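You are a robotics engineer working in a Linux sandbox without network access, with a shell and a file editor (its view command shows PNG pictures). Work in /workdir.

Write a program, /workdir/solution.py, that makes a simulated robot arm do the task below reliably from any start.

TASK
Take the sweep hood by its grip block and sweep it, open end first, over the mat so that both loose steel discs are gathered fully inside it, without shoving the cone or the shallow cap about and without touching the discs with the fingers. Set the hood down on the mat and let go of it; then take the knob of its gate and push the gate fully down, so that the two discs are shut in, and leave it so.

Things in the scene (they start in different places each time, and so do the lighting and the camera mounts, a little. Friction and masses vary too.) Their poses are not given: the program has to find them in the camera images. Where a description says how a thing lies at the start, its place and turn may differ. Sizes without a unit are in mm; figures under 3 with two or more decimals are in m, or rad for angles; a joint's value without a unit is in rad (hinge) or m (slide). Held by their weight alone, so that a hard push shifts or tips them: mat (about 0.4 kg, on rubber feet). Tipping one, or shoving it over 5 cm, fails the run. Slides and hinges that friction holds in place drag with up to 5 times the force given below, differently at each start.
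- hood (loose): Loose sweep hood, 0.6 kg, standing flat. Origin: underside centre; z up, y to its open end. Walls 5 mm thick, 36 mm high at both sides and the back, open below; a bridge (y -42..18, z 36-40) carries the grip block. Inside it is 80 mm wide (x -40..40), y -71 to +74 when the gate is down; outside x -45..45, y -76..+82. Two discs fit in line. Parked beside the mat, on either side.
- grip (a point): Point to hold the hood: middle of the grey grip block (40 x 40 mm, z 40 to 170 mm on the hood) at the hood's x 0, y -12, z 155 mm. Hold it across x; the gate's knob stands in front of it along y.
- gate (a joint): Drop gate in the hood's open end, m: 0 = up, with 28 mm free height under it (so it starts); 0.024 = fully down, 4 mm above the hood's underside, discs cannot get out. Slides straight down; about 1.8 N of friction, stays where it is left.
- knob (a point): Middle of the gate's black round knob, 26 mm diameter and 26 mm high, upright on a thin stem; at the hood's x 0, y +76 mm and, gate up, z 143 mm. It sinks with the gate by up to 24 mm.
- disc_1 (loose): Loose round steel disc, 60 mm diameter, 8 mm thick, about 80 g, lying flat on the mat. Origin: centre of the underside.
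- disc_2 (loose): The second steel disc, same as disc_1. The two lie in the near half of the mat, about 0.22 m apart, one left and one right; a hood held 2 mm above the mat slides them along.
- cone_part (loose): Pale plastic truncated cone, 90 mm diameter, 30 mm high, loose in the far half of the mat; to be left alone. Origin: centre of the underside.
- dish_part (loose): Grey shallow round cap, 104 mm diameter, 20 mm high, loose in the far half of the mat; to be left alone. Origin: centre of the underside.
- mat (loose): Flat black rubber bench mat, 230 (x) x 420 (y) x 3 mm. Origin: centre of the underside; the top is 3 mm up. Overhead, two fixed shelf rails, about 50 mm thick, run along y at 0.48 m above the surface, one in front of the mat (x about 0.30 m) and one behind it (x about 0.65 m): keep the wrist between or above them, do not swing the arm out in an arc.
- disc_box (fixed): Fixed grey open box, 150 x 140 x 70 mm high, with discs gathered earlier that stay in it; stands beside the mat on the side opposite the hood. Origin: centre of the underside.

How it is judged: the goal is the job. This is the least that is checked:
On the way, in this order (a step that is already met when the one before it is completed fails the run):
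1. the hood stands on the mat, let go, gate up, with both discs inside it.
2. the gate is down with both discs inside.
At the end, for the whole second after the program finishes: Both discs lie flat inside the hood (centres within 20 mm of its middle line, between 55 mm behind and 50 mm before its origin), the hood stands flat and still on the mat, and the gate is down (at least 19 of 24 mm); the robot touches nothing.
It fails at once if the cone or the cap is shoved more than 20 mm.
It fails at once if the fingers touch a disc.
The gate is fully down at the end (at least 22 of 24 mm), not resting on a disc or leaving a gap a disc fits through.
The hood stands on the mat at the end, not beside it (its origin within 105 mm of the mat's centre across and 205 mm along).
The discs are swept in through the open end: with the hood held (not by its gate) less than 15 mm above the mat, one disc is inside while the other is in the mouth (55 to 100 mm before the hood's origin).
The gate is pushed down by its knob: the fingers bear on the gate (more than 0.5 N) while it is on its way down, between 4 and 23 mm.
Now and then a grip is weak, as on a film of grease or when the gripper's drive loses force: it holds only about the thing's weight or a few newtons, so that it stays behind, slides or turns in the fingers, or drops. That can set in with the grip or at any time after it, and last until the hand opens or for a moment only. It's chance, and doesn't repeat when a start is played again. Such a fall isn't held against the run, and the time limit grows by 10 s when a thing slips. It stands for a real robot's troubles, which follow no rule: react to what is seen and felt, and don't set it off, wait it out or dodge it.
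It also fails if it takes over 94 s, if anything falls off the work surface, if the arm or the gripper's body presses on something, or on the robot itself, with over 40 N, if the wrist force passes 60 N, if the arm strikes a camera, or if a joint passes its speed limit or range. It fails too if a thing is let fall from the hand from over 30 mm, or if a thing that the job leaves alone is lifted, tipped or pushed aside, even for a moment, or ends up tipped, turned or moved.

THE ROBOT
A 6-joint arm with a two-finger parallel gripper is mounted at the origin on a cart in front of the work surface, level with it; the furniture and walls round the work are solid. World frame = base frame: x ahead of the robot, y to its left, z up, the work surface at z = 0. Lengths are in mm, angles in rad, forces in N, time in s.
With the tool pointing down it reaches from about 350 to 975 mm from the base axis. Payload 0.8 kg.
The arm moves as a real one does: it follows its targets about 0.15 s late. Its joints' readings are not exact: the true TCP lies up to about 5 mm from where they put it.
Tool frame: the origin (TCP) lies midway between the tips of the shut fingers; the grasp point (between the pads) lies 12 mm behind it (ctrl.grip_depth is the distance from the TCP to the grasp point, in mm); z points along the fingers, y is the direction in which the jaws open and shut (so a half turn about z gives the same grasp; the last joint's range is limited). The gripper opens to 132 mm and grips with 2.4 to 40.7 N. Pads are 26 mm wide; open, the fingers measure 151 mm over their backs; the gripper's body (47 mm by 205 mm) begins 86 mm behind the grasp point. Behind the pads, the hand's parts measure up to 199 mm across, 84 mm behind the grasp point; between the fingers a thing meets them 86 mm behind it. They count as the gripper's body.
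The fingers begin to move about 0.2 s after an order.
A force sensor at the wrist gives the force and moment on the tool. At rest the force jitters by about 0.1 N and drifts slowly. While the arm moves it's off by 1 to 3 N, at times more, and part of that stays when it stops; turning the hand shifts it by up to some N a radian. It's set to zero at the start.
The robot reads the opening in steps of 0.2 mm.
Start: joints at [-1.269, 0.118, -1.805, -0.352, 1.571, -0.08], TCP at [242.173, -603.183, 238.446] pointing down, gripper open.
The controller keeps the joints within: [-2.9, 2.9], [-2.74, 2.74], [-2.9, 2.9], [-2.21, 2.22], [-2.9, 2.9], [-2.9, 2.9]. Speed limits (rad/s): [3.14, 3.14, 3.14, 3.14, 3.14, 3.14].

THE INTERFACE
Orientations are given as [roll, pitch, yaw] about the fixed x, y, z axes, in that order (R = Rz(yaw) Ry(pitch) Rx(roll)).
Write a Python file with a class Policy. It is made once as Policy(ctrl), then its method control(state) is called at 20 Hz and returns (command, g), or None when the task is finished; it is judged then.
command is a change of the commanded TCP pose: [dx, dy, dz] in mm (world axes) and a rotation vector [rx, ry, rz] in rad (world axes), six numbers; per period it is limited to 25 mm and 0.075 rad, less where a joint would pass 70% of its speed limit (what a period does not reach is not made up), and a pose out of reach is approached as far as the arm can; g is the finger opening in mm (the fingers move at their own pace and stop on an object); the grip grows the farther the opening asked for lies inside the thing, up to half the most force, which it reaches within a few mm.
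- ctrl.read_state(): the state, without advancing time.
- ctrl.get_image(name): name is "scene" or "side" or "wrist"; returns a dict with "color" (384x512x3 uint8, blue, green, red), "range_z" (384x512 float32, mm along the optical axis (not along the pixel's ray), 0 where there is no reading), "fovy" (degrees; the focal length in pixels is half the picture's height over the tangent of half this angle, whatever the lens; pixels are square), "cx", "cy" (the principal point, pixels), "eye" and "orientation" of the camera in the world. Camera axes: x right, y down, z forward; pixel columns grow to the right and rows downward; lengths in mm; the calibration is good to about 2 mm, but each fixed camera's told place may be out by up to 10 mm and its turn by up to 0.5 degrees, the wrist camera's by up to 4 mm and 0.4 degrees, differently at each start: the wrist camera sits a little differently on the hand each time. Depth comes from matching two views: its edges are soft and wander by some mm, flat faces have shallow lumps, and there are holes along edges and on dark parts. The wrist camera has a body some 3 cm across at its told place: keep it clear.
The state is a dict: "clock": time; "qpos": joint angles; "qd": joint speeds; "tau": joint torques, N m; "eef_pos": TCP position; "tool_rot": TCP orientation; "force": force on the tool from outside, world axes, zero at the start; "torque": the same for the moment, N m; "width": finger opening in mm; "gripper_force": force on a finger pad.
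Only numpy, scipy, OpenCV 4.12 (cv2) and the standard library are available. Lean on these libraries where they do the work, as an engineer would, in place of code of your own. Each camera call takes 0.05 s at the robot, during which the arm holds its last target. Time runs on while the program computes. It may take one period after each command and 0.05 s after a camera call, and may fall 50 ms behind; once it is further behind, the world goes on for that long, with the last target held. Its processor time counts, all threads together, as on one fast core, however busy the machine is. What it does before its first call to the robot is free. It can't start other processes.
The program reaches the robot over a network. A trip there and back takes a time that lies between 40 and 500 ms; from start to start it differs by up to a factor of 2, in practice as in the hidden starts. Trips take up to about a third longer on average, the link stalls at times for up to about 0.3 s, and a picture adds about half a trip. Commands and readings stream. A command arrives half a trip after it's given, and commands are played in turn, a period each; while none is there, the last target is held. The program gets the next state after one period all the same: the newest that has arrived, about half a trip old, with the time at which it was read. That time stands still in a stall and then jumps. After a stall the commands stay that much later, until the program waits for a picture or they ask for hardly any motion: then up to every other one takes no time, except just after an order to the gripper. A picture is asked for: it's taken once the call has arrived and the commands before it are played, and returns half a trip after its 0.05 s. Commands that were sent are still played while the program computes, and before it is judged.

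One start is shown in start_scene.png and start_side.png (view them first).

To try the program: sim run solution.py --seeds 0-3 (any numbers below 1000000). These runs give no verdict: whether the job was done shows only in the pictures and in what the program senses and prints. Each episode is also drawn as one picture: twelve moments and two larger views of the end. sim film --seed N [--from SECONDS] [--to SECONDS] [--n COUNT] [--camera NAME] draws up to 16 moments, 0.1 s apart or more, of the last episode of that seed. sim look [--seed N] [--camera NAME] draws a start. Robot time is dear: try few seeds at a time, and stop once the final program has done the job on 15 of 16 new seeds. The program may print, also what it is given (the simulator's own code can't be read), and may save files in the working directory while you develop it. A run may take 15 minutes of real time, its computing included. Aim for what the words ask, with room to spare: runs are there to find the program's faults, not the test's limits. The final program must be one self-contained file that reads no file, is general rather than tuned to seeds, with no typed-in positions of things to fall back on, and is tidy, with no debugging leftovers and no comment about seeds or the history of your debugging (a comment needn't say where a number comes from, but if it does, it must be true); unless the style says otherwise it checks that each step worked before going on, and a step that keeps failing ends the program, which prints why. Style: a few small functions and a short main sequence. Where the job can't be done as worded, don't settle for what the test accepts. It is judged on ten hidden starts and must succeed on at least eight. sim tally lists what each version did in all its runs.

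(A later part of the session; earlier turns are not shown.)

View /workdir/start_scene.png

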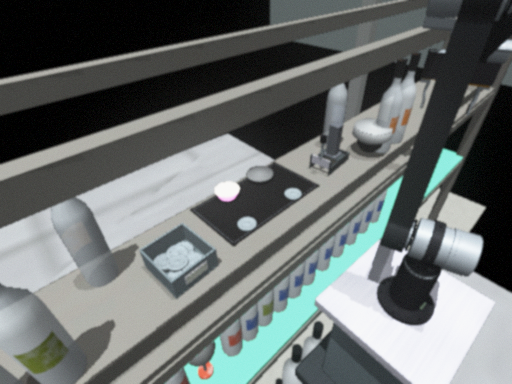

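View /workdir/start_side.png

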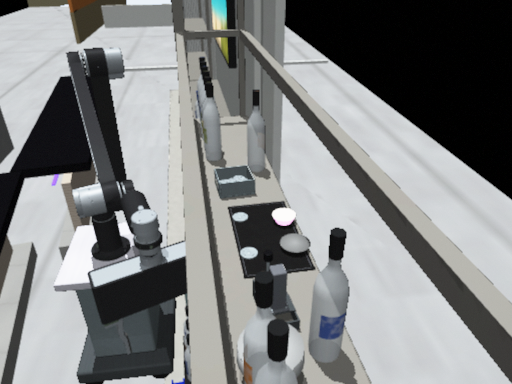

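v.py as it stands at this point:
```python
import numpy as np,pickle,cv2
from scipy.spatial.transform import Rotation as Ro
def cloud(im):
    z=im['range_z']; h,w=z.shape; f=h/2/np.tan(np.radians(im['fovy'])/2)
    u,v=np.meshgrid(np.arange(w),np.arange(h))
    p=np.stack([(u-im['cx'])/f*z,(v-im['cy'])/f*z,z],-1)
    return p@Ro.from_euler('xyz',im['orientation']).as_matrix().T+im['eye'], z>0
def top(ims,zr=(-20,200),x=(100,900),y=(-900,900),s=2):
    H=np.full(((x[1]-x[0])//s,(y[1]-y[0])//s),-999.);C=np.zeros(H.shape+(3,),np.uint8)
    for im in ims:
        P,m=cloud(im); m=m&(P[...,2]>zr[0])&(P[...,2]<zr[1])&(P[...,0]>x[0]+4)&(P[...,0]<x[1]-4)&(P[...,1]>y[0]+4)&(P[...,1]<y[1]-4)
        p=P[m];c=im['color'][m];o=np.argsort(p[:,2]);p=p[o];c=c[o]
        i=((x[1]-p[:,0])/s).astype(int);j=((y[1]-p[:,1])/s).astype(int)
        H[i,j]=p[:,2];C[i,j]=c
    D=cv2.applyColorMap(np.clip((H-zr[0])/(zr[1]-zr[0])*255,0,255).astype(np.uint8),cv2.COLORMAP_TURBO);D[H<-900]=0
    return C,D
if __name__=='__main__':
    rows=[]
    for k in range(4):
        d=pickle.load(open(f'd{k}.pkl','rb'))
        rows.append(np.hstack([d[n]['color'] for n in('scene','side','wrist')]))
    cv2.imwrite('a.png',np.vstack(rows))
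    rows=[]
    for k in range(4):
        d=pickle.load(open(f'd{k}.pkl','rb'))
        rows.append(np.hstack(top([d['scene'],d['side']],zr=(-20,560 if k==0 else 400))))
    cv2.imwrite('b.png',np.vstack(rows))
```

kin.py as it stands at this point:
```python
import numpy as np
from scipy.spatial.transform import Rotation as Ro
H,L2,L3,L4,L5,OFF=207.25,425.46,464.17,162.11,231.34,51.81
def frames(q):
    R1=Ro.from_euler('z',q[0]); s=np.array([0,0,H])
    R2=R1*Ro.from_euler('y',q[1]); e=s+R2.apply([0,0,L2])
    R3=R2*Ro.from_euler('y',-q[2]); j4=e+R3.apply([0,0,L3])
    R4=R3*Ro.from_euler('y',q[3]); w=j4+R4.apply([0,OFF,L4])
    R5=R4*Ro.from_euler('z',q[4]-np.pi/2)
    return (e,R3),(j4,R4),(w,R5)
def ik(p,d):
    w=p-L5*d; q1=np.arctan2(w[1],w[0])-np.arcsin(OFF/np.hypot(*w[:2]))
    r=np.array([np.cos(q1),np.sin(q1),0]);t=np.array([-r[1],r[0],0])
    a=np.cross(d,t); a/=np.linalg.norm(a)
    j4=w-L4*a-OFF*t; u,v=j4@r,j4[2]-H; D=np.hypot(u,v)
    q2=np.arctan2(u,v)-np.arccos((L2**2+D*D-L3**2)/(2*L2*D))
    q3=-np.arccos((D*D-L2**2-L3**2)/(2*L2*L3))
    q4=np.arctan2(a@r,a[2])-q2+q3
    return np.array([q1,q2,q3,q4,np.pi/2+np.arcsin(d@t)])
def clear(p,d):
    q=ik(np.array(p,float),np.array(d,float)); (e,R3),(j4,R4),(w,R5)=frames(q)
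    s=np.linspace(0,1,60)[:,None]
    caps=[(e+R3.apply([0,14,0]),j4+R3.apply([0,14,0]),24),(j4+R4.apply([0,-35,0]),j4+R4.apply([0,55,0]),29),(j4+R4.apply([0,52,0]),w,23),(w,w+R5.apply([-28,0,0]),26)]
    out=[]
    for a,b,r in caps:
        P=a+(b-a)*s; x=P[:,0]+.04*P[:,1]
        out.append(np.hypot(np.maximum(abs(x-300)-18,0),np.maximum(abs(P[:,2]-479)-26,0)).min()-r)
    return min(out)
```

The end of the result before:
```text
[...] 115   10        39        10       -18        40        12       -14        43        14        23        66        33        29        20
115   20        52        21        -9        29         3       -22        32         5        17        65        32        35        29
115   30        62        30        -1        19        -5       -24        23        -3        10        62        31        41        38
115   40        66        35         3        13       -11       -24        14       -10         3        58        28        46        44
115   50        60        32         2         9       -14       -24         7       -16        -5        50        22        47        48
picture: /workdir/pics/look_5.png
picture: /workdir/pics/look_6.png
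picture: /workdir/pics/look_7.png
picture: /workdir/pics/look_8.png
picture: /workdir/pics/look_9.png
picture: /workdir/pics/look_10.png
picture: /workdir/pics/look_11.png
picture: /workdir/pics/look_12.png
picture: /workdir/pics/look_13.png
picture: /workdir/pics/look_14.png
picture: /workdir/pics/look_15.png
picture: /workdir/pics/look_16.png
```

```bash
cd /workdir; python3 -c "
import cv2,numpy as np
I=[cv2.imread(f'pics/look_{i}.png') for i in range(5,17)];print(I[0].shape)
I=[cv2.resize(i,(512,384)) if i.shape[1]<700 else i[:384,:512] for i in I]
cv2.imwrite('a.png',np.vstack([np.hstack(I[k:k+3]) for k in range(0,12,3)]))"
cat > probe0.py <<'E'
import pickle
class Policy:
    def __init__(s, ctrl):
        d={n:ctrl.get_image(n) for n in ('scene','side')}
        name='/workdir/starts/%d.pkl'%abs(d['scene']['eye'][1]*1000); print(name)
        pickle.dump(d,open(name,'wb'))
    def control(s,state): return None
E
mkdir -p starts; sim run probe0.py --seeds 4-19 | grep -E 'seed|pkl'
```

View /workdir/a.png

```text
(384, 512, 3)
seed 4: ran (2.19 s)
    /workdir/starts/546040.pkl
seed 5: ran (2.43 s)
    /workdir/starts/551129.pkl
seed 6: ran (2.43 s)
    /workdir/starts/552182.pkl
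seed 7: ran (2.14 s)
    /workdir/starts/530911.pkl
seed 8: ran (2.16 s)
    /workdir/starts/542795.pkl
seed 9: ran (2.35 s)
    /workdir/starts/555289.pkl
seed 10: ran (2.06 s)
    /workdir/starts/545722.pkl
seed 11: ran (2.13 s)
    /workdir/starts/545750.pkl
seed 12: ran (2.1 s)
    /workdir/starts/539368.pkl
seed 13: ran (2.01 s)
    /workdir/starts/542021.pkl
seed 14: ran (2.04 s)
    /workdir/starts/539729.pkl
seed 15: ran (2.15 s)
    /workdir/starts/534729.pkl
seed 16: ran (2.08 s)
    /workdir/starts/519133.pkl
seed 17: ran (2.1 s)
    /workdir/starts/532211.pkl
seed 18: ran (2.21 s)
    /workdir/starts/535155.pkl
seed 19: ran (2.36 s)
    /workdir/starts/520381.pkl
```

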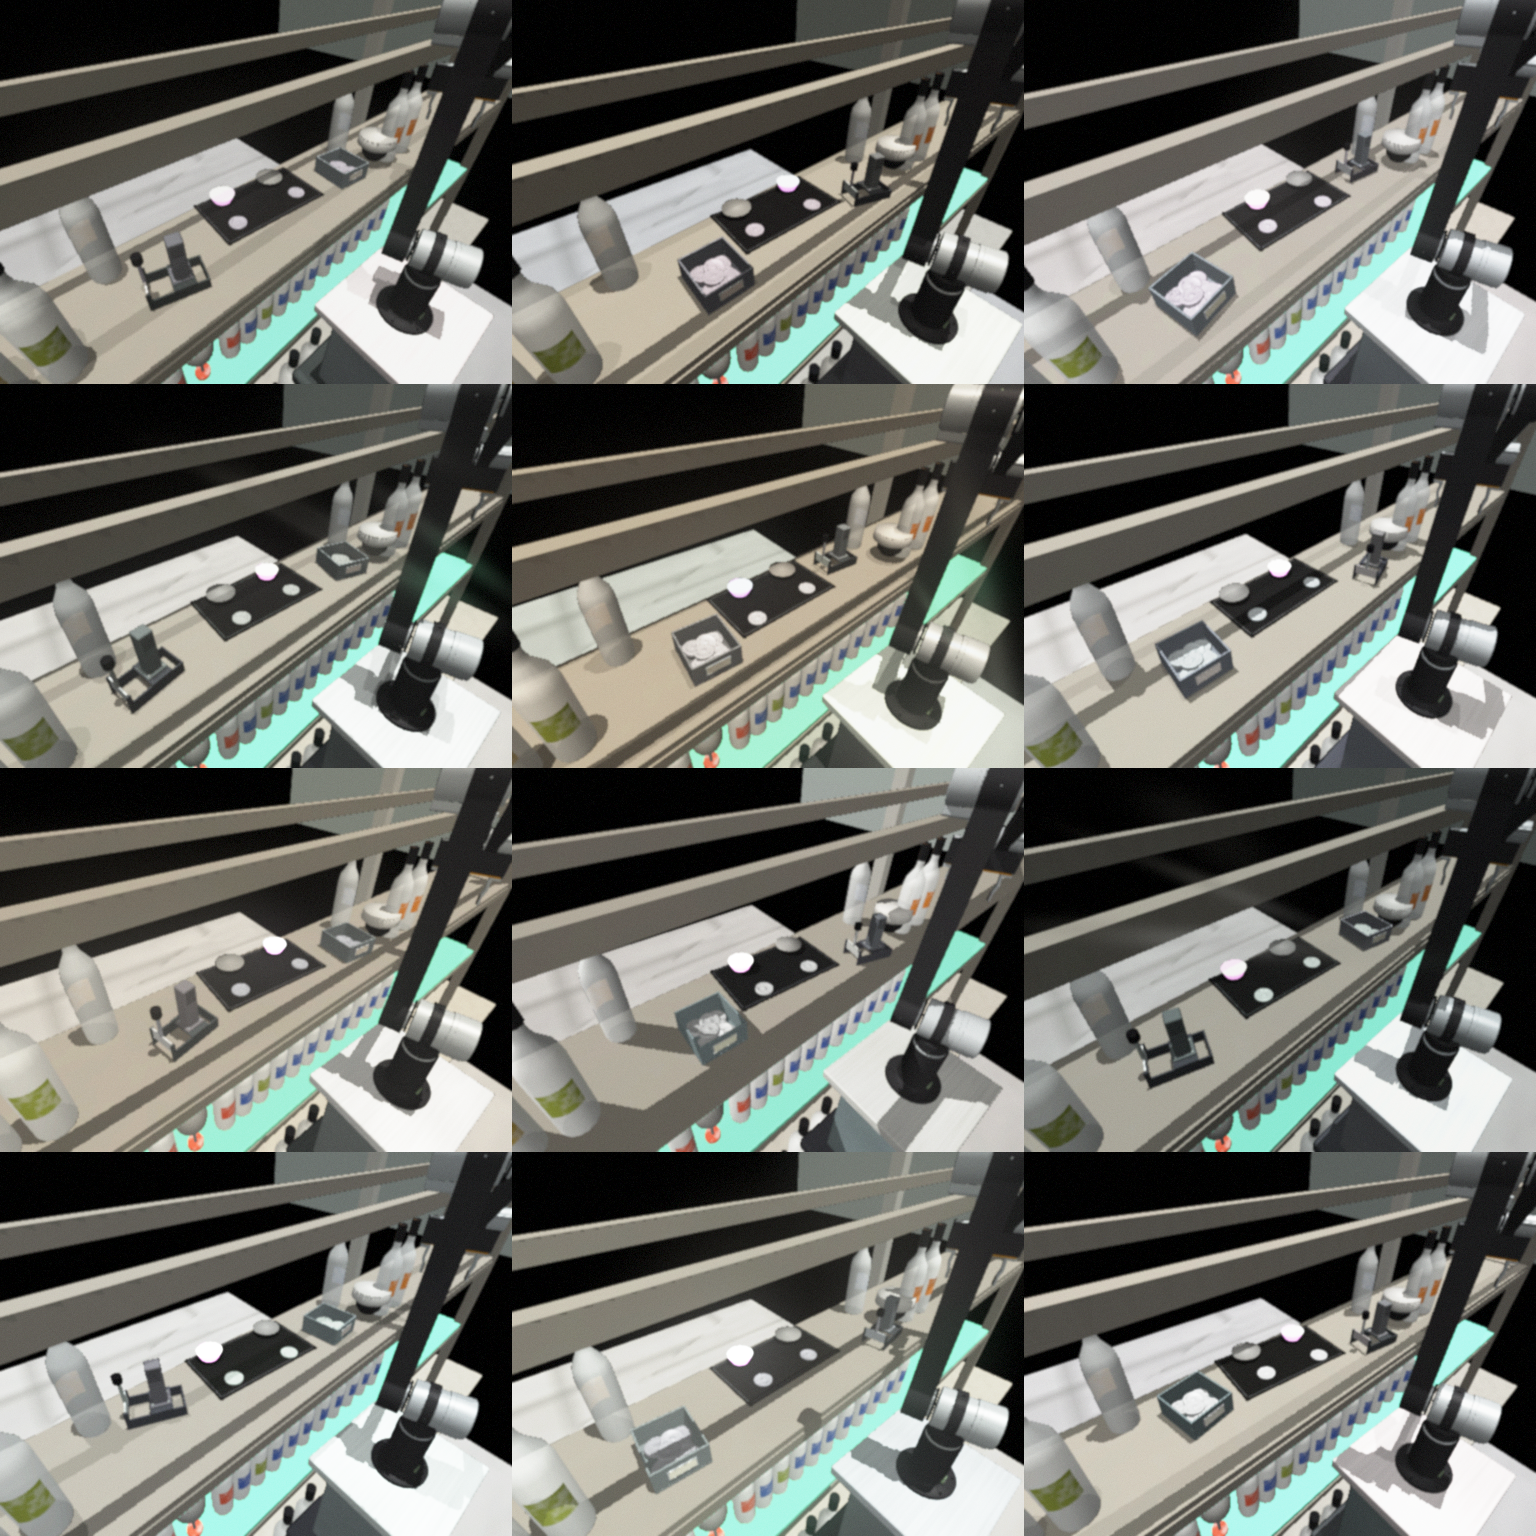

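```bash
cd /workdir; cp d0.pkl starts/s0.pkl; cp d1.pkl starts/s3.pkl; cp d2.pkl starts/s1.pkl; cp d3.pkl starts/s2.pkl
cat > t2.py <<'E'
from v import *; import glob,os,time
from scipy.optimize import least_squares
from scipy import ndimage as ni
B=np.array([[40,45,-76,82,0,36],[-45,-40,-76,82,0,36],[-45,45,-76,-71,0,36],[-45,45,-42,18,36,40],[-20,20,-32,8,40,170],[-11,11,65,87,130,156]],float)
Cn=(B[:,0::2]+B[:,1::2])/2;Hf=(B[:,1::2]-B[:,0::2])/2
def sd(l):
    q=np.abs(l[:,None]-Cn)-Hf
    return (np.linalg.norm(np.maximum(q,0),axis=2)+np.minimum(q.max(2),0)).min(1)
rows=[]
for f in sorted(glob.glob('starts/*.pkl'),key=os.path.getmtime):
    d=pickle.load(open(f,'rb'));s=f
    for n in('scene','side'):
        P,m=cloud(d[n]);p=P[m];p=p[(p[:,0]>360)&(p[:,0]<600)&(abs(p[:,1])<470)&(p[:,2]<400)]
        b=p[(p[:,2]>110)&(p[:,2]<180)]
        h,xe,ye=np.histogram2d(b[:,0],b[:,1],bins=[np.arange(360,600,10),np.arange(-470,470,10)])
        t=p[p[:,2]>195]
        h=ni.uniform_filter(h,5)-5*ni.uniform_filter(np.histogram2d(t[:,0],t[:,1],bins=[xe,ye])[0],9)
        i,j=np.unravel_index(h.argmax(),h.shape);c=np.array([xe[i]+5,ye[j]+17])
        q=p[(np.hypot(*(p[:,:2]-c).T)<110)&(p[:,2]>15)&(p[:,2]<185)]
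        r=least_squares(lambda a:sd(Ro.from_euler('z',-a[3]).apply(q-a[:3])),[*c,0,0],loss='cauchy',f_scale=3,x_scale=[1,1,1,.02])
        s+=f' {n} {r.x[:3].round()} {r.x[3]:.2f} n{len(q)} {np.mean(abs(r.fun)<4):.2f}'
    print(s)
    C,D=top([d['scene'],d['side']],x=(340,720),y=(-600,600),s=3);rows.append(cv2.dilate(C,np.ones((2,2))))
cv2.imwrite('a.png',np.vstack([np.hstack(rows[k:k+4]) for k in range(0,20,4)]))
E
python3 t2.py
```

View /workdir/a.png

```text
starts/530911.pkl scene [442. 443.  -5.] 0.22 n1680 0.95 side [440. 446.   0.] 0.24 n494 0.68
starts/546040.pkl scene [412. 397.   2.] -0.22 n1904 0.90 side [409. 397.  -1.] -0.16 n572 0.69
starts/552182.pkl scene [ 527. -353.    8.] -0.10 n986 0.71 side [ 526. -356.    3.] -0.10 n1019 0.77
starts/551129.pkl scene [ 408. -306.    3.] -0.31 n1057 0.73 side [ 394. -307.    7.] -0.25 n1410 0.76
starts/545750.pkl scene [ 397. -342.    2.] -0.25 n959 0.70 side [ 402. -344.    8.] -0.24 n1479 0.75
starts/555289.pkl scene [ 390. -355.   -4.] 0.39 n691 0.62 side [ 390. -353.   -4.] 0.27 n1268 0.81
starts/542795.pkl scene [ 551. -322.    6.] -0.07 n975 0.76 side [ 547. -329.   -1.] -0.11 n1432 0.80
starts/545722.pkl scene [439. 348.   4.] 0.23 n2250 0.79 side [437. 356.   6.] 0.22 n806 0.68
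starts/539729.pkl scene [ 402. -406.   -5.] 0.20 n867 0.61 side [ 400. -414.   -8.] 0.12 n1112 0.81
starts/539368.pkl scene [433. 429.  -2.] -0.26 n1660 0.93 side [419. 437.  -7.] -0.21 n462 0.74
starts/534729.pkl scene [ 399. -344.   -7.] -0.13 n913 0.68 side [ 406. -333.   -4.] -0.09 n1186 0.81
starts/542021.pkl scene [518. 376.   3.] -0.35 n2078 0.84 side [519. 376.   4.] -0.27 n693 0.65
starts/532211.pkl scene [ 420. -385.    4.] 0.08 n1049 0.66 side [ 406. -397.   -3.] 0.03 n1173 0.77
starts/519133.pkl scene [476. 395.  -8.] 0.25 n1722 0.87 side [476. 382.  -1.] 0.14 n646 0.65
starts/520381.pkl scene [ 505. -331.   -2.] 0.04 n936 0.69 side [ 513. -334.   -2.] 0.03 n792 0.81
starts/535155.pkl scene [ 482. -385.   -2.] 0.06 n889 0.63 side [ 489. -282.   19.] -0.11 n352 0.48
starts/s0.pkl scene [443. 356.   0.] -0.24 n2008 0.84 side [452. 353. -10.] -0.18 n447 0.63
starts/s3.pkl scene [507. 391.  -7.] -0.31 n1667 0.87 side [513. 388.   6.] -0.28 n654 0.65
starts/s1.pkl scene [452. 398.  -5.] -0.06 n1739 0.91 side [456. 395.  -2.] 0.00 n465 0.67
starts/s2.pkl scene [434. 396.   1.] 0.15 n2162 0.87 side [439. 407.  -4.] 0.14 n532 0.74
```

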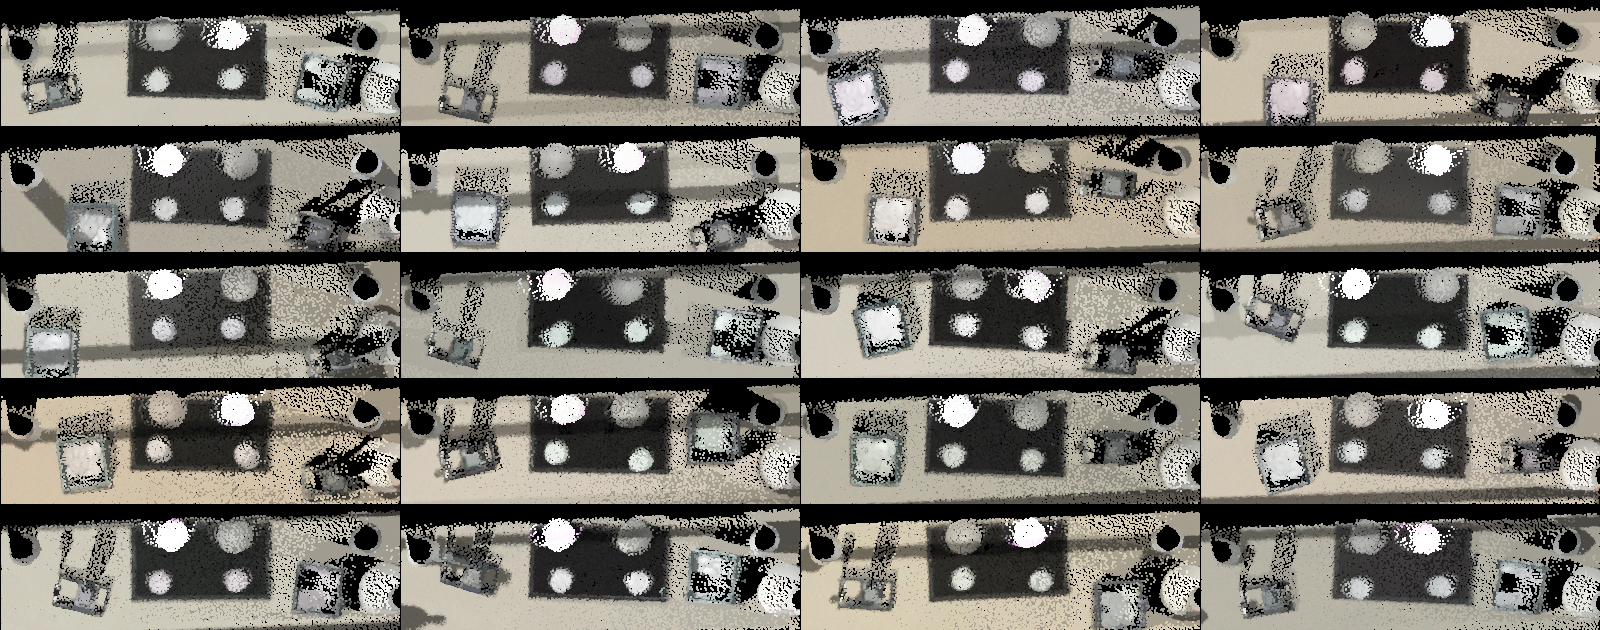

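```bash
cd /workdir; cat > t3.py <<'E'
from v import *; import glob
from kin import *
A=[]
for f in glob.glob('starts/*.pkl'):
    d=pickle.load(open(f,'rb'));P,m=cloud(d['scene']);p=P[m]
    t=p[(abs(p[:,0]-370)<50)&(abs(p[:,1])<200)&(abs(p[:,2])<25)]
    r=p[(abs(p[:,0]-300)<50)&(abs(p[:,1]-100)<350)&(abs(p[:,2]-480)<50)]
    fr=r[(r[:,2]>465)&(r[:,2]<490)]; k=np.polyfit(fr[:,1],fr[:,0],1)
    x=r[:,0]-k[0]*r[:,1]
    A.append([*k,np.percentile(x,99),np.percentile(r[:,2],.7),np.median(r[x>k[1]+10,2]),np.median(t[:,2])])
A=np.array(A);print(A.mean(0).round(3),A.std(0).round(3))
H_=[(442,443,.22),(412,397,-.22),(439,348,.23),(433,429,-.26),(518,376,-.35),(476,395,.25),(443,356,-.24),(507,391,-.31),(452,398,-.06),(434,396,.15),(527,-353,-.1),(408,-306,-.31),(397,-342,-.25),(390,-355,.3),(551,-322,-.07),(402,-406,.2),(399,-344,-.13),(420,-385,.08),(505,-331,.04),(482,-385,.06),(550,350,.3),(550,350,0),(550,350,-.3),(520,400,.3),(520,400,0),(550,-400,-.3),(550,-400,0),(550,-400,.3)]
T=(-45,-30,-12,0,15,30,45)
print(T)
for x,y,a in H_:
    R=Ro.from_euler('z',a);g=np.array([x,y,0])+R.apply([0,-12,120]);o=[]
    for t in T:
        d=R.apply([0,np.sin(np.radians(t)),-np.cos(np.radians(t))]);o.append(clear(g+12*d,d))
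    d=R.apply([.5,0,-.866])
    print(x,y,a,np.round(o),'across y',round(clear(g+12*d+[0,0,25],d)))
E
python3 t3.py
```

```text
[-3.80000e-02  2.81082e+02  3.13811e+02  4.56545e+02  5.06386e+02
 -2.59300e+00] [4.000e-03 4.740e+00 4.811e+00 4.133e+00 3.896e+00 4.536e+00]
(-45, -30, -12, 0, 15, 30, 45)
442 443 0.22 [-13.  -9.  -0.   7.  17.  27.  32.] across y 70
412 397 -0.22 [-24. -21.   9.  33.  64.  86.  82.] across y 68
439 348 0.23 [ 4. 10. 18. 24. 34. 43. 49.] across y 69
433 429 -0.26 [-24. -24.  -7.  17.  47.  67.  64.] across y 68
518 376 -0.35 [-24. -24. -24. -18.  10.  31.  31.] across y 42
476 395 0.25 [-16. -13.  -8.  -3.   4.  11.  16.] across y 71
443 356 -0.24 [-24. -24.   0.  24.  54.  77.  77.] across y 69
507 391 -0.31 [-24. -24. -24. -15.  13.  33.  33.] across y 47
452 398 -0.06 [-24. -24.  -6.  11.  33.  50.  54.] across y 71
434 396 0.15 [-12.  -4.   9.  19.  33.  46.  52.] across y 68
527 -353 -0.1 [ 13.  14.   5.  -3. -12. -19. -21.] across y 73
408 -306 -0.31 [79. 80. 76. 72. 69. 62. 62.] across y 68
397 -342 -0.25 [85. 88. 81. 75. 66. 56. 55.] across y 70
390 -355 0.3 [104.  96.  77.  73.  41.  13.  -4.] across y 71
551 -322 -0.07 [  4.   3.  -6. -13. -22. -24. -24.] across y 61
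402 -406 0.2 [ 89. 100.  82.  61.  34.  12.  -1.] across y 69
399 -344 -0.13 [88. 94. 83. 72. 59. 49. 42.] across y 70
420 -385 0.08 [77. 86. 71. 53. 32. 14.  3.] across y 68
505 -331 0.04 [ 34.  36.  23.  10.  -7. -20. -24.] across y 80
482 -385 0.06 [ 42.  47.  32.  18.  -0. -14. -22.] across y 71
550 350 0.3 [-24. -24. -24. -24. -24. -24. -24.] across y 34
550 350 0 [-24. -24. -24. -24. -18.  -6.   2.] across y 36
550 350 -0.3 [-24. -24. -24. -24.  -6.  14.  17.] across y 31
520 400 0.3 [-24. -24. -24. -23. -20. -17. -14.] across y 44
520 400 0 [-24. -24. -24. -23.  -8.   5.  11.] across y 45
550 -400 -0.3 [-12. -12. -15. -16. -16. -14. -11.] across y 55
550 -400 0 [  3.   4.  -7. -18. -24. -24. -24.] across y 54
550 -400 0.3 [ 15.  18.  -1. -19. -24. -24. -24.] across y 45
```

```bash
cd /workdir; sed -i 's/abs(x-300)-18/abs(x-298)-17/; s/abs(P\[:,2\]-479)-26/abs(P[:,2]-481)-25/' kin.py; cat > t4.py <<'E'
from kin import *
def c(x,y,a,gz,t):
    R=Ro.from_euler('z',a);g=np.array([x,y,0])+R.apply([0,-12,gz]);d=R.apply([0,np.sin(np.radians(t)),-np.cos(np.radians(t))]);return round(clear(g+12*d,d))
for gz in(110,125):
 for t in(0,-10,-15,-20):
  print(gz,t,'turn',[c(390,300,-a,gz+10,t) for a in np.linspace(0,np.pi,7)],'L',[c(x,y,np.pi,gz+6,t) for x,y in((490,235),(515,260),(510,-95))],'R',[c(x,y,0,gz+6,t) for x,y in((490,-235),(515,-260),(510,110))])
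for t in (10,20,30): print('knob',t,c(510,-95-88,np.pi,143,t),c(510,110+88,0,143,t))
from v import *; import glob
for f in sorted(glob.glob('starts/*.pkl')):
    d=pickle.load(open(f,'rb'));im=d['scene'];P,m=cloud(im)
    g=cv2.cvtColor(im['color'],cv2.COLOR_BGR2GRAY)
    k=m&(P[...,0]>430)&(P[...,0]<690)&(abs(P[...,1])<200)&(P[...,2]<60)
    b=(k&(g>np.median(g[k])+40)).astype(np.uint8)
    n,l=cv2.connectedComponents(cv2.morphologyEx(b,cv2.MORPH_OPEN,np.ones((5,5))))
    o=[]
    for i in range(1,n):
        p=P[l==i]
        if len(p)>60 and np.ptp(p[:,1])<130:o.append((*((p[:,:2].max(0)+p[:,:2].min(0))/2).round().astype(int).tolist(),int(np.ptp(p[:,1]))))
    print(sorted(o))
E
python3 t4.py
```

```text
110 0 turn [66, 69, 70, 70, 68, 64, 60] L [15, -3, 28] R [30, 13, 22]
110 -10 turn [51, 38, 33, 36, 46, 61, 76] L [25, 7, 24] R [39, 22, 18]
110 -15 turn [44, 24, 16, 20, 36, 60, 84] L [30, 12, 22] R [43, 26, 16]
110 -20 turn [37, 11, -1, 4, 25, 58, 92] L [35, 16, 20] R [47, 29, 14]
125 0 turn [57, 60, 62, 62, 60, 56, 53] L [9, -8, 21] R [24, 7, 16]
125 -10 turn [42, 30, 24, 27, 38, 53, 69] L [20, 2, 17] R [34, 17, 11]
125 -15 turn [35, 15, 7, 11, 27, 52, 78] L [25, 7, 15] R [39, 21, 9]
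125 -20 turn [28, 2, -9, -4, 17, 51, 86] L [31, 12, 13] R [43, 25, 7]
knob 10 20 9
knob 20 28 18
knob 30 35 26
[(478, -121, 73), (499, 133, 66), (627, 93, 105)]
[(473, -96, 72), (490, 137, 68), (617, 115, 107)]
[(482, 123, 65), (489, -106, 70), (619, 105, 112)]
[(499, -136, 71), (513, 126, 68), (633, 96, 115)]
[(446, -70, 85), (469, -114, 74), (504, 94, 69), (615, -132, 124), (625, 84, 120)]
[(484, -111, 74), (503, 135, 64), (627, 106, 122)]
[(478, 119, 66), (495, -121, 71), (630, 116, 109)]
[(494, 112, 62), (498, -95, 62), (624, 96, 113), (628, -123, 113)]
[(468, -100, 73), (486, 132, 69), (619, -137, 125), (625, 118, 111)]
[(454, -38, 81), (480, 129, 67), (502, -113, 71), (629, 86, 115), (632, -108, 118)]
[(492, -131, 65), (502, 125, 66), (621, -136, 123), (630, 75, 117)]
[(474, 99, 72), (475, -105, 74), (612, -134, 125), (616, 84, 119)]
[(498, -130, 73), (502, 135, 66), (621, -113, 118), (630, 100, 99)]
[(492, -103, 70), (517, 134, 66), (634, -133, 128), (634, 117, 118)]
[(482, -102, 72), (514, 129, 68), (627, 70, 110), (629, -135, 129)]
[(490, 130, 63), (493, -132, 74), (618, 120, 119), (627, -88, 87)]
[(487, 119, 68), (493, -117, 77), (622, 72, 115)]
[(495, -125, 69), (498, 111, 66), (623, 101, 123), (633, -108, 128)]
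[(470, 117, 65), (478, -133, 70), (604, 91, 106), (613, -103, 123)]
[(487, -120, 75), (492, 116, 69), (618, -106, 106), (623, 110, 114)]
```

```bash
cd /workdir; cat > solution.py <<'E'
"""Sweep two discs into the hood, set it down and shut its gate.

Poses are 4x4 matrices, in mm. The steps are generators that yield one command a period.
The arm works from underneath the front rail, which limits how high and far the hand may go.
"""
from collections import deque

import cv2
import numpy as np
from scipy import ndimage
from scipy.optimize import least_squares
from scipy.spatial.transform import Rotation

PERIOD = 0.05
OPEN = 132.0
FORCE_LIMIT = 35.0

# Arm links, and the fixed front rail's section at y = 0 with its change of x along y.
SHOULDER, UPPER_ARM, FOREARM, WRIST_LINK, HAND, SIDE_OFFSET = 207.3, 425.5, 464.2, 162.1, 231.3, 51.8
RAIL_CENTRE, RAIL_HALF, RAIL_SKEW = (298.0, 481.0), (17.0, 25.0), -0.04
RAIL_MARGIN = 14.0
WAY_IN = ((225, -590, 150), (245, -300, 150), (330, -170, 150))
SHELF = np.array([[320, -500], [700, 500]])
BODY_ROW = 320                  # the gripper's body fills the wrist picture below this row

# The hood as boxes (x0, x1, y0, y1, z0, z1): walls, bridge, grip block.
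HOOD_BOXES = np.array([[40, 45, -76, 82, 0, 36], [-45, -40, -76, 82, 0, 36], [-45, 45, -76, -71, 0, 36],
                       [-45, 45, -42, 18, 36, 40], [-20, 20, -32, 8, 40, 170]], float)
BLOCK_Y, KNOB_Y, KNOB_Z, KNOB_RADIUS, GATE_TRAVEL = -12.0, 76.0, 143.0, 13.0, 24.0
DISC_RADIUS, MAT_TOP, MAT_SIZE = 30.0, 3.0, (230, 420)

GRIP_Z = 110.0                  # low on the block, to keep the forearm under the rail
CARRY_Z = 14.0
SWEEP_Z = MAT_TOP + 3.0
ENTRY_TURN = 0.3
KNOB_LEAN = 0.44
TRIES = 6


class Failed(Exception):
    """A step could not be done."""


class Slipped(Exception):
    """The hood no longer sits in the fingers as it was taken."""


# ---------------------------------------------------------------- geometry

def frame(x=0.0, y=0.0, z=0.0, roll=0.0, pitch=0.0, yaw=0.0):
    pose = np.eye(4)
    pose[:3, :3] = Rotation.from_euler("xyz", [roll, pitch, yaw]).as_matrix()
    pose[:3, 3] = x, y, z
    return pose


DOWN = frame(roll=np.pi)
inv = np.linalg.inv


def coords(pose):
    return np.r_[pose[:3, 3], Rotation.from_matrix(pose[:3, :3]).as_euler("xyz")]


def to_local(pose, points):
    return (points - pose[:3, 3]) @ pose[:3, :3]


def level(pose, z):
    x, y, _, _, _, yaw = coords(pose)
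    return frame(x, y, z, yaw=yaw)


def rail_clearance(tool):
    """Least distance from the front rail to the forearm and wrist, taken as capsules."""
    up, along = np.array([0.0, 0.0, 1.0]), tool[:3, 2]
    wrist = tool[:3, 3] - HAND * along
    turn = np.arctan2(wrist[1], wrist[0]) - np.arcsin(SIDE_OFFSET / np.hypot(*wrist[:2]))
    out = np.array([np.cos(turn), np.sin(turn), 0.0])
    side = np.cross(up, out)
    link = np.cross(along, side)
    joint = wrist - WRIST_LINK * link / np.linalg.norm(link) - SIDE_OFFSET * side
    reach = np.hypot(joint @ out, joint[2] - SHOULDER)
    tilt = (np.arctan2(joint @ out, joint[2] - SHOULDER)
            - np.arccos((UPPER_ARM ** 2 + reach ** 2 - FOREARM ** 2) / (2 * UPPER_ARM * reach)))
    elbow = SHOULDER * up + UPPER_ARM * (np.sin(tilt) * out + np.cos(tilt) * up)
    gaps = []
    for start, end, radius in ((elbow + 14 * side, joint + 14 * side, 24), (joint - 35 * side, joint + 55 * side, 29),
                               (joint + SIDE_OFFSET * side, wrist, 23), (wrist, wrist - 28 * along, 26)):
        x, y, z = np.linspace(start, end, 60).T
        beyond = np.abs(np.c_[x - RAIL_SKEW * y, z] - RAIL_CENTRE) - RAIL_HALF
        gaps.append(np.linalg.norm(np.maximum(beyond, 0), axis=1).min() - radius)
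    return min(gaps)


# ---------------------------------------------------------------- vision

class View:
    """One picture, with its depth as world points."""

    def __init__(self, image, last_row=None):
        depth = image["range_z"][:last_row]
        self.grey = cv2.cvtColor(image["color"], cv2.COLOR_BGR2GRAY)[:last_row].astype(np.float32)
        self.focal = len(image["range_z"]) / 2 / np.tan(np.radians(image["fovy"]) / 2)
        self.centre = np.array([image["cx"], image["cy"]])
        self.pose = frame(*image["eye"], *image["orientation"])
        rows, cols = np.indices(depth.shape)
        rays = np.dstack([(np.dstack([cols, rows]) - self.centre) / self.focal, np.ones(depth.shape)])
        world = (rays * depth[..., None]) @ self.pose[:3, :3].T + self.pose[:3, 3]
        self.height = np.where(depth > 0, world[..., 2], np.nan).astype(np.float32)
        self.points = world[depth > 0]

    def plan(self, origin, xs, ys):
        """Brightness and height seen towards a grid in the origin's x-y plane; NaN where unseen."""
        grid = np.stack(np.meshgrid(xs, ys, [0.0], indexing="ij"), -1)[:, :, 0]
        local = to_local(inv(origin) @ self.pose, grid)
        pixels = (local[..., :2] / local[..., 2:] * self.focal + self.centre).astype(np.float32)
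        return [cv2.remap(layer, pixels, None, cv2.INTER_NEAREST, borderValue=np.nan)
                for layer in (self.grey, self.height)]


def hood_distance(local, gate=0.0):
    """Signed distance of points in the hood's frame to its boxes and its knob."""
    low, high = HOOD_BOXES[:, 0::2], HOOD_BOXES[:, 1::2]
    boxes = np.abs(local[:, None] - (low + high) / 2) - (high - low) / 2
    radial, axial = np.hypot(local[:, 0], local[:, 1] - KNOB_Y), np.abs(local[:, 2] - KNOB_Z + gate)
    knob = np.c_[radial, axial, axial * 0 - 1e3] - KNOB_RADIUS
    parts = np.concatenate([boxes, knob[:, None]], axis=1)
    return (np.linalg.norm(np.maximum(parts, 0), axis=2) + np.minimum(parts.max(2), 0)).min(1)


def fit_hood(points, guesses, reach=25.0):
    """Fit the hood's shape from each guess; return the best pose and the share of points on it."""
    points = points[np.linalg.norm(points[:, :2] - guesses[0][:2, 3], axis=1) < 170]
    points = points[(points[:, 2] > guesses[0][2, 3] + 20) & (points[:, 2] < 220)]
    points = points[np.unique(points // 4 @ [1e6, 1e3, 1], return_index=True)[1]]
    points = points[np.min([hood_distance(to_local(guess, points)) for guess in guesses], axis=0) < reach]
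    if len(points) < 150:
        raise Failed("the hood is not in view")
    points = points[::len(points) // 700 + 1]
    fits = [least_squares(lambda pose: hood_distance(to_local(frame(*pose), points)), coords(guess),
                          loss="cauchy", f_scale=2.0, x_scale=[1, 1, 1, .01, .01, .01], ftol=1e-4, max_nfev=30)
            for guess in guesses]
    best = min(fits, key=lambda fit: fit.cost)
    share = np.mean(np.abs(best.fun) < 5)
    print("   fit", best.x.round(3), len(points), round(share, 2))
    if share < 0.5:
        raise Failed("what is seen does not match the hood")
    return frame(*best.x)


def find_hood(views):
    """The hood's rough pose: its block is the one thing on the shelf that ends at 170 mm."""
    points = np.vstack([view.points for view in views])
    edges = [np.arange(low, high, 10) for low, high in SHELF.T]

    def density(low, high, size):
        layer = points[(points[:, 2] > low) & (points[:, 2] < high)]
        return ndimage.uniform_filter(np.histogram2d(layer[:, 0], layer[:, 1], edges)[0], size, mode="constant")

    score = density(125, 180, 5) - 5 * density(200, 400, 9)
    i, j = np.unravel_index(score.argmax(), score.shape)
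    guesses = [frame(edges[0][i] + 5, edges[1][j] + 5, yaw=yaw) @ frame(y=-BLOCK_Y) for yaw in (-0.25, 0.25, np.pi)]
    return level(fit_hood(points, guesses), 0.0)


def find_mat(view):
    """The centre of the darkest mat-sized patch of the shelf, and nothing of its turn."""
    xs, ys = (np.arange(low, high, 5.0) for low, high in SHELF.T)
    grey, height = view.plan(frame(), xs, ys)
    flat = np.abs(height) < 20
    dark = flat & (grey < 0.4 * np.percentile(grey[flat], 75))
    cover = ndimage.uniform_filter(dark.astype(float), np.array(MAT_SIZE) // 5, mode="constant")
    if cover.max() < 0.35:
        raise Failed("the mat is not in view")
    i, j = np.unravel_index(cover.argmax(), cover.shape)
    return np.array([xs[i], ys[j]])


def find_discs(view, mat):
    """Centres of the bright, low, disc-sized circles on the mat."""
    xs, ys = (np.arange(-size / 2 - 20, size / 2 + 20) + middle for size, middle in zip(MAT_SIZE, mat))
    grey, height = view.plan(frame(), xs, ys)
    floor = np.nanmedian(height)
    grey, height = view.plan(frame(z=floor + 5), xs, ys)
    shade = np.where(grey > 1.5 * np.nanpercentile(grey, 35) + 15, 1, -1).astype(np.float32)
    shade[np.isnan(grey) | (height > floor + 60)] = 0
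    radius = np.hypot(*np.mgrid[-40:41, -40:41])
    face, ring = radius < DISC_RADIUS, (radius >= DISC_RADIUS) & (radius < 40)
    score = cv2.filter2D(shade, -1, (face / face.sum() - ring / ring.sum()) / 2, borderType=cv2.BORDER_CONSTANT)
    discs = []
    while score.max() > 0.62:
        i, j = np.unravel_index(score.argmax(), score.shape)
        distance = np.hypot(xs[:, None] - xs[i], ys - ys[j])
        print("   disc", xs[i], ys[j], score.max(), floor, np.nanmedian(height[distance < 20]))
        if np.nanmedian(height[distance < 20]) < floor + 14:
            discs.append(np.array([xs[i], ys[j]]))
        score[distance < 45] = 0
    return discs


# ---------------------------------------------------------------- robot

class Robot:
    """Streams smooth moves, and keeps the commanded pose and the recent forces."""

    def __init__(self, ctrl):
        self.ctrl = ctrl
        self.state = ctrl.read_state()
        self.target = self.tool
        self.opening = OPEN
        self.forces = deque([self.state["force"]], maxlen=5)

    def update(self, state):
        self.state = state
        self.forces.append(state["force"])

    @property
    def tool(self):
        return frame(*self.state["eef_pos"], *self.state["tool_rot"])

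    @property
    def force(self):
        return np.mean(self.forces, axis=0)

    def step(self, pose):
        turn = Rotation.from_matrix(pose[:3, :3] @ self.target[:3, :3].T).as_rotvec()
        command = np.r_[pose[:3, 3] - self.target[:3, 3], turn]
        self.target = pose
        yield command, self.opening

    def wait(self, seconds):
        for _ in range(round(seconds / PERIOD)):
            yield from self.step(self.target)

    def move(self, *poses, speed=220.0, turn_rate=1.2, watch=None):
        """Pass through the poses. The yaw is never wrapped, which keeps the last joint in range."""
        knots = np.array([coords(pose @ DOWN) for pose in (self.target, *poses)])
        legs = np.diff(knots, axis=0)
        spans = np.maximum(np.linalg.norm(legs[:, :3], axis=1) / speed, np.linalg.norm(legs[:, 3:], axis=1) / turn_rate)
        times = np.r_[0, np.cumsum(spans + 1e-6)]
        clock = np.arange(-5, times[-1] / PERIOD + 6) * PERIOD
        path = np.array([np.interp(clock, times, column) for column in knots.T])
        for point in ndimage.convolve1d(path, np.hanning(11) / 5, mode="nearest").T[1:]:
            yield from self.step(frame(*point) @ DOWN)
            if np.linalg.norm(self.force) > FORCE_LIMIT:
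                raise Failed("the hand ran into something")
            if watch:
                watch()

    def settle(self, tolerance=1.0):
        """Wait until the readings, which come late, show the arm at its target."""
        for _ in range(60):
            if np.linalg.norm(self.state["eef_pos"] - self.target[:3, 3]) < tolerance \
                    and np.abs(self.state["qd"]).max() < 0.03:
                return
            yield from self.wait(PERIOD)
        raise Failed("the arm does not reach its target")

    def anchor(self):
        """Come to rest and take the reading as the commanded pose, which is not told at the start."""
        yield from self.wait(1.0)
        while np.abs(self.state["qd"]).max() > 0.01:
            yield from self.wait(PERIOD)
        self.target = self.tool

    def fingers(self, opening):
        """Order an opening and wait until the fingers have got there or stopped on something."""
        self.opening = opening
        for _ in range(70):
            yield from self.wait(PERIOD)
            gripping = self.state["gripper_force"] > 1.5 and opening < self.state["width"]
            if gripping or abs(self.state["width"] - opening) < 3:
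                break
        yield from self.wait(0.2)

    def look(self):
        """A wrist picture at rest, without the points on the fingers."""
        yield from self.settle(2.0)
        view = View(self.ctrl.get_image("wrist"), BODY_ROW)
        self.update(self.ctrl.read_state())
        x, y, z = to_local(self.tool, view.points).T
        view.points = view.points[(np.abs(x) > 22) | (z > 6) | (np.abs(y) < self.state["width"] / 2 - 4)]
        return view

    def hold(self, y, z, lean=0.0, facing=np.pi / 2):
        """The tool's pose in the hood's frame for a grasp at (0, y, z), leaning towards `facing`."""
        return frame(0, y, z, yaw=facing) @ DOWN @ frame(pitch=lean) @ frame(z=self.ctrl.grip_depth)


# ---------------------------------------------------------------- steps

def main(robot):
    views = [View(robot.ctrl.get_image(name)) for name in ("scene", "side")]
    hood, mat = find_hood(views), find_mat(views[0])
    side = np.sign(hood[1, 3] - mat[1])
    heading = 0.0 if side < 0 else -np.pi
    yaw = heading + np.pi / 2
    robot.opening = 20
    yield from robot.move(*(frame(*point, yaw=turn) @ DOWN for point, turn in zip(WAY_IN, (-1.2, (yaw - 1.2) / 2, yaw))), speed=260)
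    robot.opening = OPEN
    yield from robot.move(frame(mat[0] - 105, mat[1] + 8 * side, 190, pitch=-0.5) @ frame(yaw=yaw) @ DOWN)
    yield from robot.anchor()
    discs = find_discs((yield from robot.look()), mat)
    discs.sort(key=lambda disc: -side * disc[1])
    hold = robot.hold(BLOCK_Y, GRIP_Z)
    print(rail_clearance(hood @ hold), robot.state["clock"])
    yield from robot.move(frame(420, side * 100, 130, yaw=0.8 if side > 0 else yaw) @ DOWN, frame(y=-side * 130) @ hood @ hold, hood @ hold)
    hood = fit_hood((yield from robot.look()).points, [hood])
    hood = level(hood, 0)
    yield from robot.move(hood @ hold)
    yield from robot.settle()
    print(robot.force, robot.state["clock"])
    yield from robot.fingers(20)
    hood = fit_hood((yield from robot.look()).points, [hood])
    print(coords(inv(robot.tool @ inv(hold)) @ hood).round(3), robot.force)
    yield from robot.move(frame(z=CARRY_Z) @ robot.target, speed=40)
    hood = fit_hood((yield from robot.look()).points, [robot.tool @ inv(hold)])
    print(coords(inv(robot.tool @ inv(hold)) @ hood).round(3), robot.force)
    off = coords(inv(robot.tool @ inv(hold)) @ hood)
    hold = frame(-off[0], -off[1]) @ hold

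    def at(disc, ahead, turn=0.0, z=SWEEP_Z):
        return frame(*disc, z, yaw=heading + side * turn) @ frame(y=-ahead) @ hold
    yield from robot.move(frame(410, side * 320, CARRY_Z, yaw=-0.3 if side > 0 else 0) @ hold, at(discs[0], 124, ENTRY_TURN, CARRY_Z), speed=140, turn_rate=1.0)
    yield from robot.move(at(discs[0], 124, ENTRY_TURN), speed=40)
    for leg in ([], [at(discs[0], 60, ENTRY_TURN / 2), at(discs[0], 10), at(discs[1], 124)], [at(discs[1], 12)]):
        if leg:
            yield from robot.move(*leg, speed=70)
        hood = fit_hood((yield from robot.look()).points, [robot.tool @ inv(hold)])
        print(coords(inv(robot.tool @ inv(hold)) @ hood).round(3), robot.force, robot.state["clock"])
    for _ in range(14):
        yield from robot.move(frame(z=-0.7) @ robot.target)
        print(robot.state["eef_pos"][2].round(1), robot.force.round(1))
        if robot.force[2] > 3:
            break
    yield from robot.fingers(OPEN)
    hood = level(hood, MAT_TOP)
    yield from robot.move(hood @ robot.hold(-28, KNOB_Z, KNOB_LEAN))
    hood = level(fit_hood((yield from robot.look()).points, [hood]), MAT_TOP)
    yield from robot.move(hood @ robot.hold(KNOB_Y, KNOB_Z, KNOB_LEAN))
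    hood = level(fit_hood((yield from robot.look()).points, [hood]), MAT_TOP)
    yield from robot.move(hood @ robot.hold(KNOB_Y, KNOB_Z, KNOB_LEAN))
    yield from robot.fingers(10)
    yield from robot.move(frame(z=-18) @ robot.target, speed=20)
    for _ in range(12):
        yield from robot.move(frame(z=-1) @ robot.target)
        print(robot.state["eef_pos"][2].round(1), robot.force.round(1))
        if robot.force[2] > 15:
            break
    yield from robot.fingers(OPEN)
    yield from robot.move(hood @ robot.hold(KNOB_Y, KNOB_Z, KNOB_LEAN))
    yield from robot.look()


class Policy:
    def __init__(self, ctrl):
        self.robot = Robot(ctrl)
        self.steps = main(self.robot)

    def control(self, state):
        self.robot.update(state)
        try:
            return next(self.steps, None)
        except Failed as reason:
            print(f"Stopped: {reason}")
            return None
E
cat > wrap.txt <<'E'


import pickle as _pk
_Base = Policy
class _Ctrl:
    def __init__(s, c): s.c=c; s.grip_depth=c.grip_depth; s.ims=[]
    def read_state(s): return s.c.read_state()
    def get_image(s, n):
        im=s.c.get_image(n); im=dict(im); im['name']=n; im['st']=s.c.read_state(); s.ims.append(im); return im
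class Policy(_Base):
    def __init__(s, ctrl):
        s.cc=_Ctrl(ctrl); s.log=[]; super().__init__(s.cc)
    def control(s, state):
        try: r=super().control(state)
        except Exception:
            import traceback; print(traceback.format_exc()); r=None
        s.log.append((state, s.robot.target.copy(), s.robot.opening))
        if r is None:
            name='/workdir/logs/%d.pkl'%abs(s.cc.ims[0]['eye'][1]*1000)
            _pk.dump((s.log,s.cc.ims),open(name,'wb'))
            c=[(rail_clearance(frame(*l[0]['eef_pos'],*l[0]['tool_rot'])),l[0]['clock']) for l in s.log[::4]]
            print(name,'min rail gap %.0f at %.1f'%min(c))
        return r
E
mkdir -p logs
cat > t5.py <<'E'
from solution import *; import glob,pickle,time
for f in sorted(glob.glob('starts/*.pkl')):
    d=pickle.load(open(f,'rb'));t=time.process_time();V=[View(d[n]) for n in('scene','side')]
    h=find_hood(V);print(f,find_mat(V[0]),round(time.process_time()-t,2))
log,ims=pickle.load(open('k.pkl','rb'))
for k in (3,4,5): print(find_discs(View(ims[k]['wrist'],BODY_ROW),np.array([550,5])))
E
OMP_NUM_THREADS=1 python3 t5.py
```

```text
   fit [ 4.76259e+02  3.94782e+02 -5.93300e+00  9.00000e-03 -1.00000e-03
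  2.43000e-01] 607 0.68
starts/519133.pkl [545.  10.] 0.15
   fit [ 5.07005e+02 -3.31850e+02 -1.02200e+00  4.00000e-03 -7.00000e-03
  9.00000e-03] 483 0.72
starts/520381.pkl [540.  20.] 0.08
   fit [ 4.42116e+02  4.44800e+02 -4.77400e+00  1.00000e-02  0.00000e+00
  2.20000e-01] 642 0.79
starts/530911.pkl [535.  15.] 0.13
   fit [ 4.08153e+02 -3.93665e+02  2.06600e+00  1.50000e-02 -9.00000e-03
  8.80000e-02] 642 0.46
Traceback (most recent call last):
  File "/workdir/t5.py", line 4, in <module>
    h=find_hood(V);print(f,find_mat(V[0]),round(time.process_time()-t,2))
  File "/workdir/solution.py", line 164, in find_hood
    return level(fit_hood(points, guesses), 0.0)
                 ~~~~~~~~^^^^^^^^^^^^^^^^^
  File "/workdir/solution.py", line 148, in fit_hood
    raise Failed("what is seen does not match the hood")
solution.Failed: what is seen does not match the hood
```

```bash
cd /workdir; python3 - <<'E'
s=open('solution.py').read()
s=s.replace('def fit_hood(points, guesses, reach=25.0):','def fit_hood(points, guesses, noise=2.0):').replace('axis=0) < reach]','axis=0) < 25]').replace('f_scale=2.0','f_scale=noise').replace('np.abs(best.fun) < 5)','np.abs(best.fun) < 2.5 * noise)').replace('level(fit_hood(points, guesses), 0.0)','level(fit_hood(points, guesses, noise=4.0), 0.0)')
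s=s.replace('best.x.round(3)','best.x.round(3).tolist()')
open('solution.py','w').write(s)
E
OMP_NUM_THREADS=1 python3 t5.py
```

```text
   fit [476.811, 394.667, -4.91, 0.024, -0.007, 0.229] 607 0.81
starts/519133.pkl [545.  10.] 0.12
   fit [507.033, -331.34, -0.733, 0.01, -0.003, 0.022] 483 0.84
starts/520381.pkl [540.  20.] 0.08
   fit [442.328, 445.189, -4.189, 0.012, -0.002, 0.213] 642 0.88
starts/530911.pkl [535.  15.] 0.14
   fit [409.205, -392.09, 2.296, 0.015, -0.012, 0.089] 642 0.73
starts/532211.pkl [560.   0.] 0.11
   fit [403.074, -331.279, -2.465, 0.031, -0.011, -0.1] 558 0.84
starts/534729.pkl [535.  10.] 0.13
   fit [484.452, -380.521, 2.25, 0.039, -0.026, 0.035] 627 0.79
starts/535155.pkl [540.   5.] 0.11
   fit [433.424, 430.33, -1.57, -0.004, -0.003, -0.27] 591 0.86
starts/539368.pkl [550.  10.] 0.15
   fit [400.298, -408.331, -4.43, 0.023, 0.007, 0.154] 599 0.76
starts/539729.pkl [545.   5.] 0.15
   fit [518.504, 376.949, 2.533, 0.006, 0.001, -0.345] 635 0.9
starts/542021.pkl [550.   5.] 0.12
   fit [547.278, -327.076, 2.035, -0.004, 0.02, -0.097] 649 0.87
starts/542795.pkl [560.   5.] 0.09
   fit [437.183, 353.885, 6.445, 0.039, 0.004, 0.22] 533 0.85
starts/545722.pkl [555.   0.] 0.13
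   fit [399.03, -344.054, 6.451, -0.006, -0.005, -0.239] 667 0.87
starts/545750.pkl [540.   5.] 0.13
   fit [411.414, 397.809, 2.257, 0.006, 0.011, -0.232] 641 0.92
starts/546040.pkl [550.   0.] 0.12
   fit [401.263, -307.581, 7.402, -0.0, 0.031, -0.316] 528 0.86
starts/551129.pkl [560.  10.] 0.12
   fit [526.299, -354.622, 4.832, 0.0, 0.006, -0.097] 543 0.87
starts/552182.pkl [560.   0.] 0.08
   fit [390.544, -353.647, -2.088, 0.001, 0.006, 0.266] 576 0.83
starts/555289.pkl [545.   0.] 0.1
   fit [443.409, 357.401, 0.062, 0.018, -0.001, -0.244] 577 0.9
starts/s0.pkl [550.   0.] 0.11
   fit [451.55, 399.03, -4.73, 0.021, 0.005, -0.068] 555 0.92
starts/s1.pkl [545.  20.] 0.1
   fit [433.528, 398.965, 1.531, 0.024, 0.006, 0.138] 681 0.85
starts/s2.pkl [540.  -5.] 0.13
   fit [508.121, 390.556, -2.647, 0.006, 0.002, -0.302] 570 0.9
starts/s3.pkl [535.  10.] 0.11
   disc 480.0 -120.0 0.90948623 -0.138494 5.815708
[array([ 480., -120.])]
   disc 482.0 114.0 0.9038113 -2.1914806 5.1870966
   disc 480.0 -121.0 0.8788566 -2.1914806 4.046069
[array([482., 114.]), array([ 480., -121.])]
   disc 482.0 112.0 0.9514309 -0.45202035 5.9060407
[array([482., 112.])]
```

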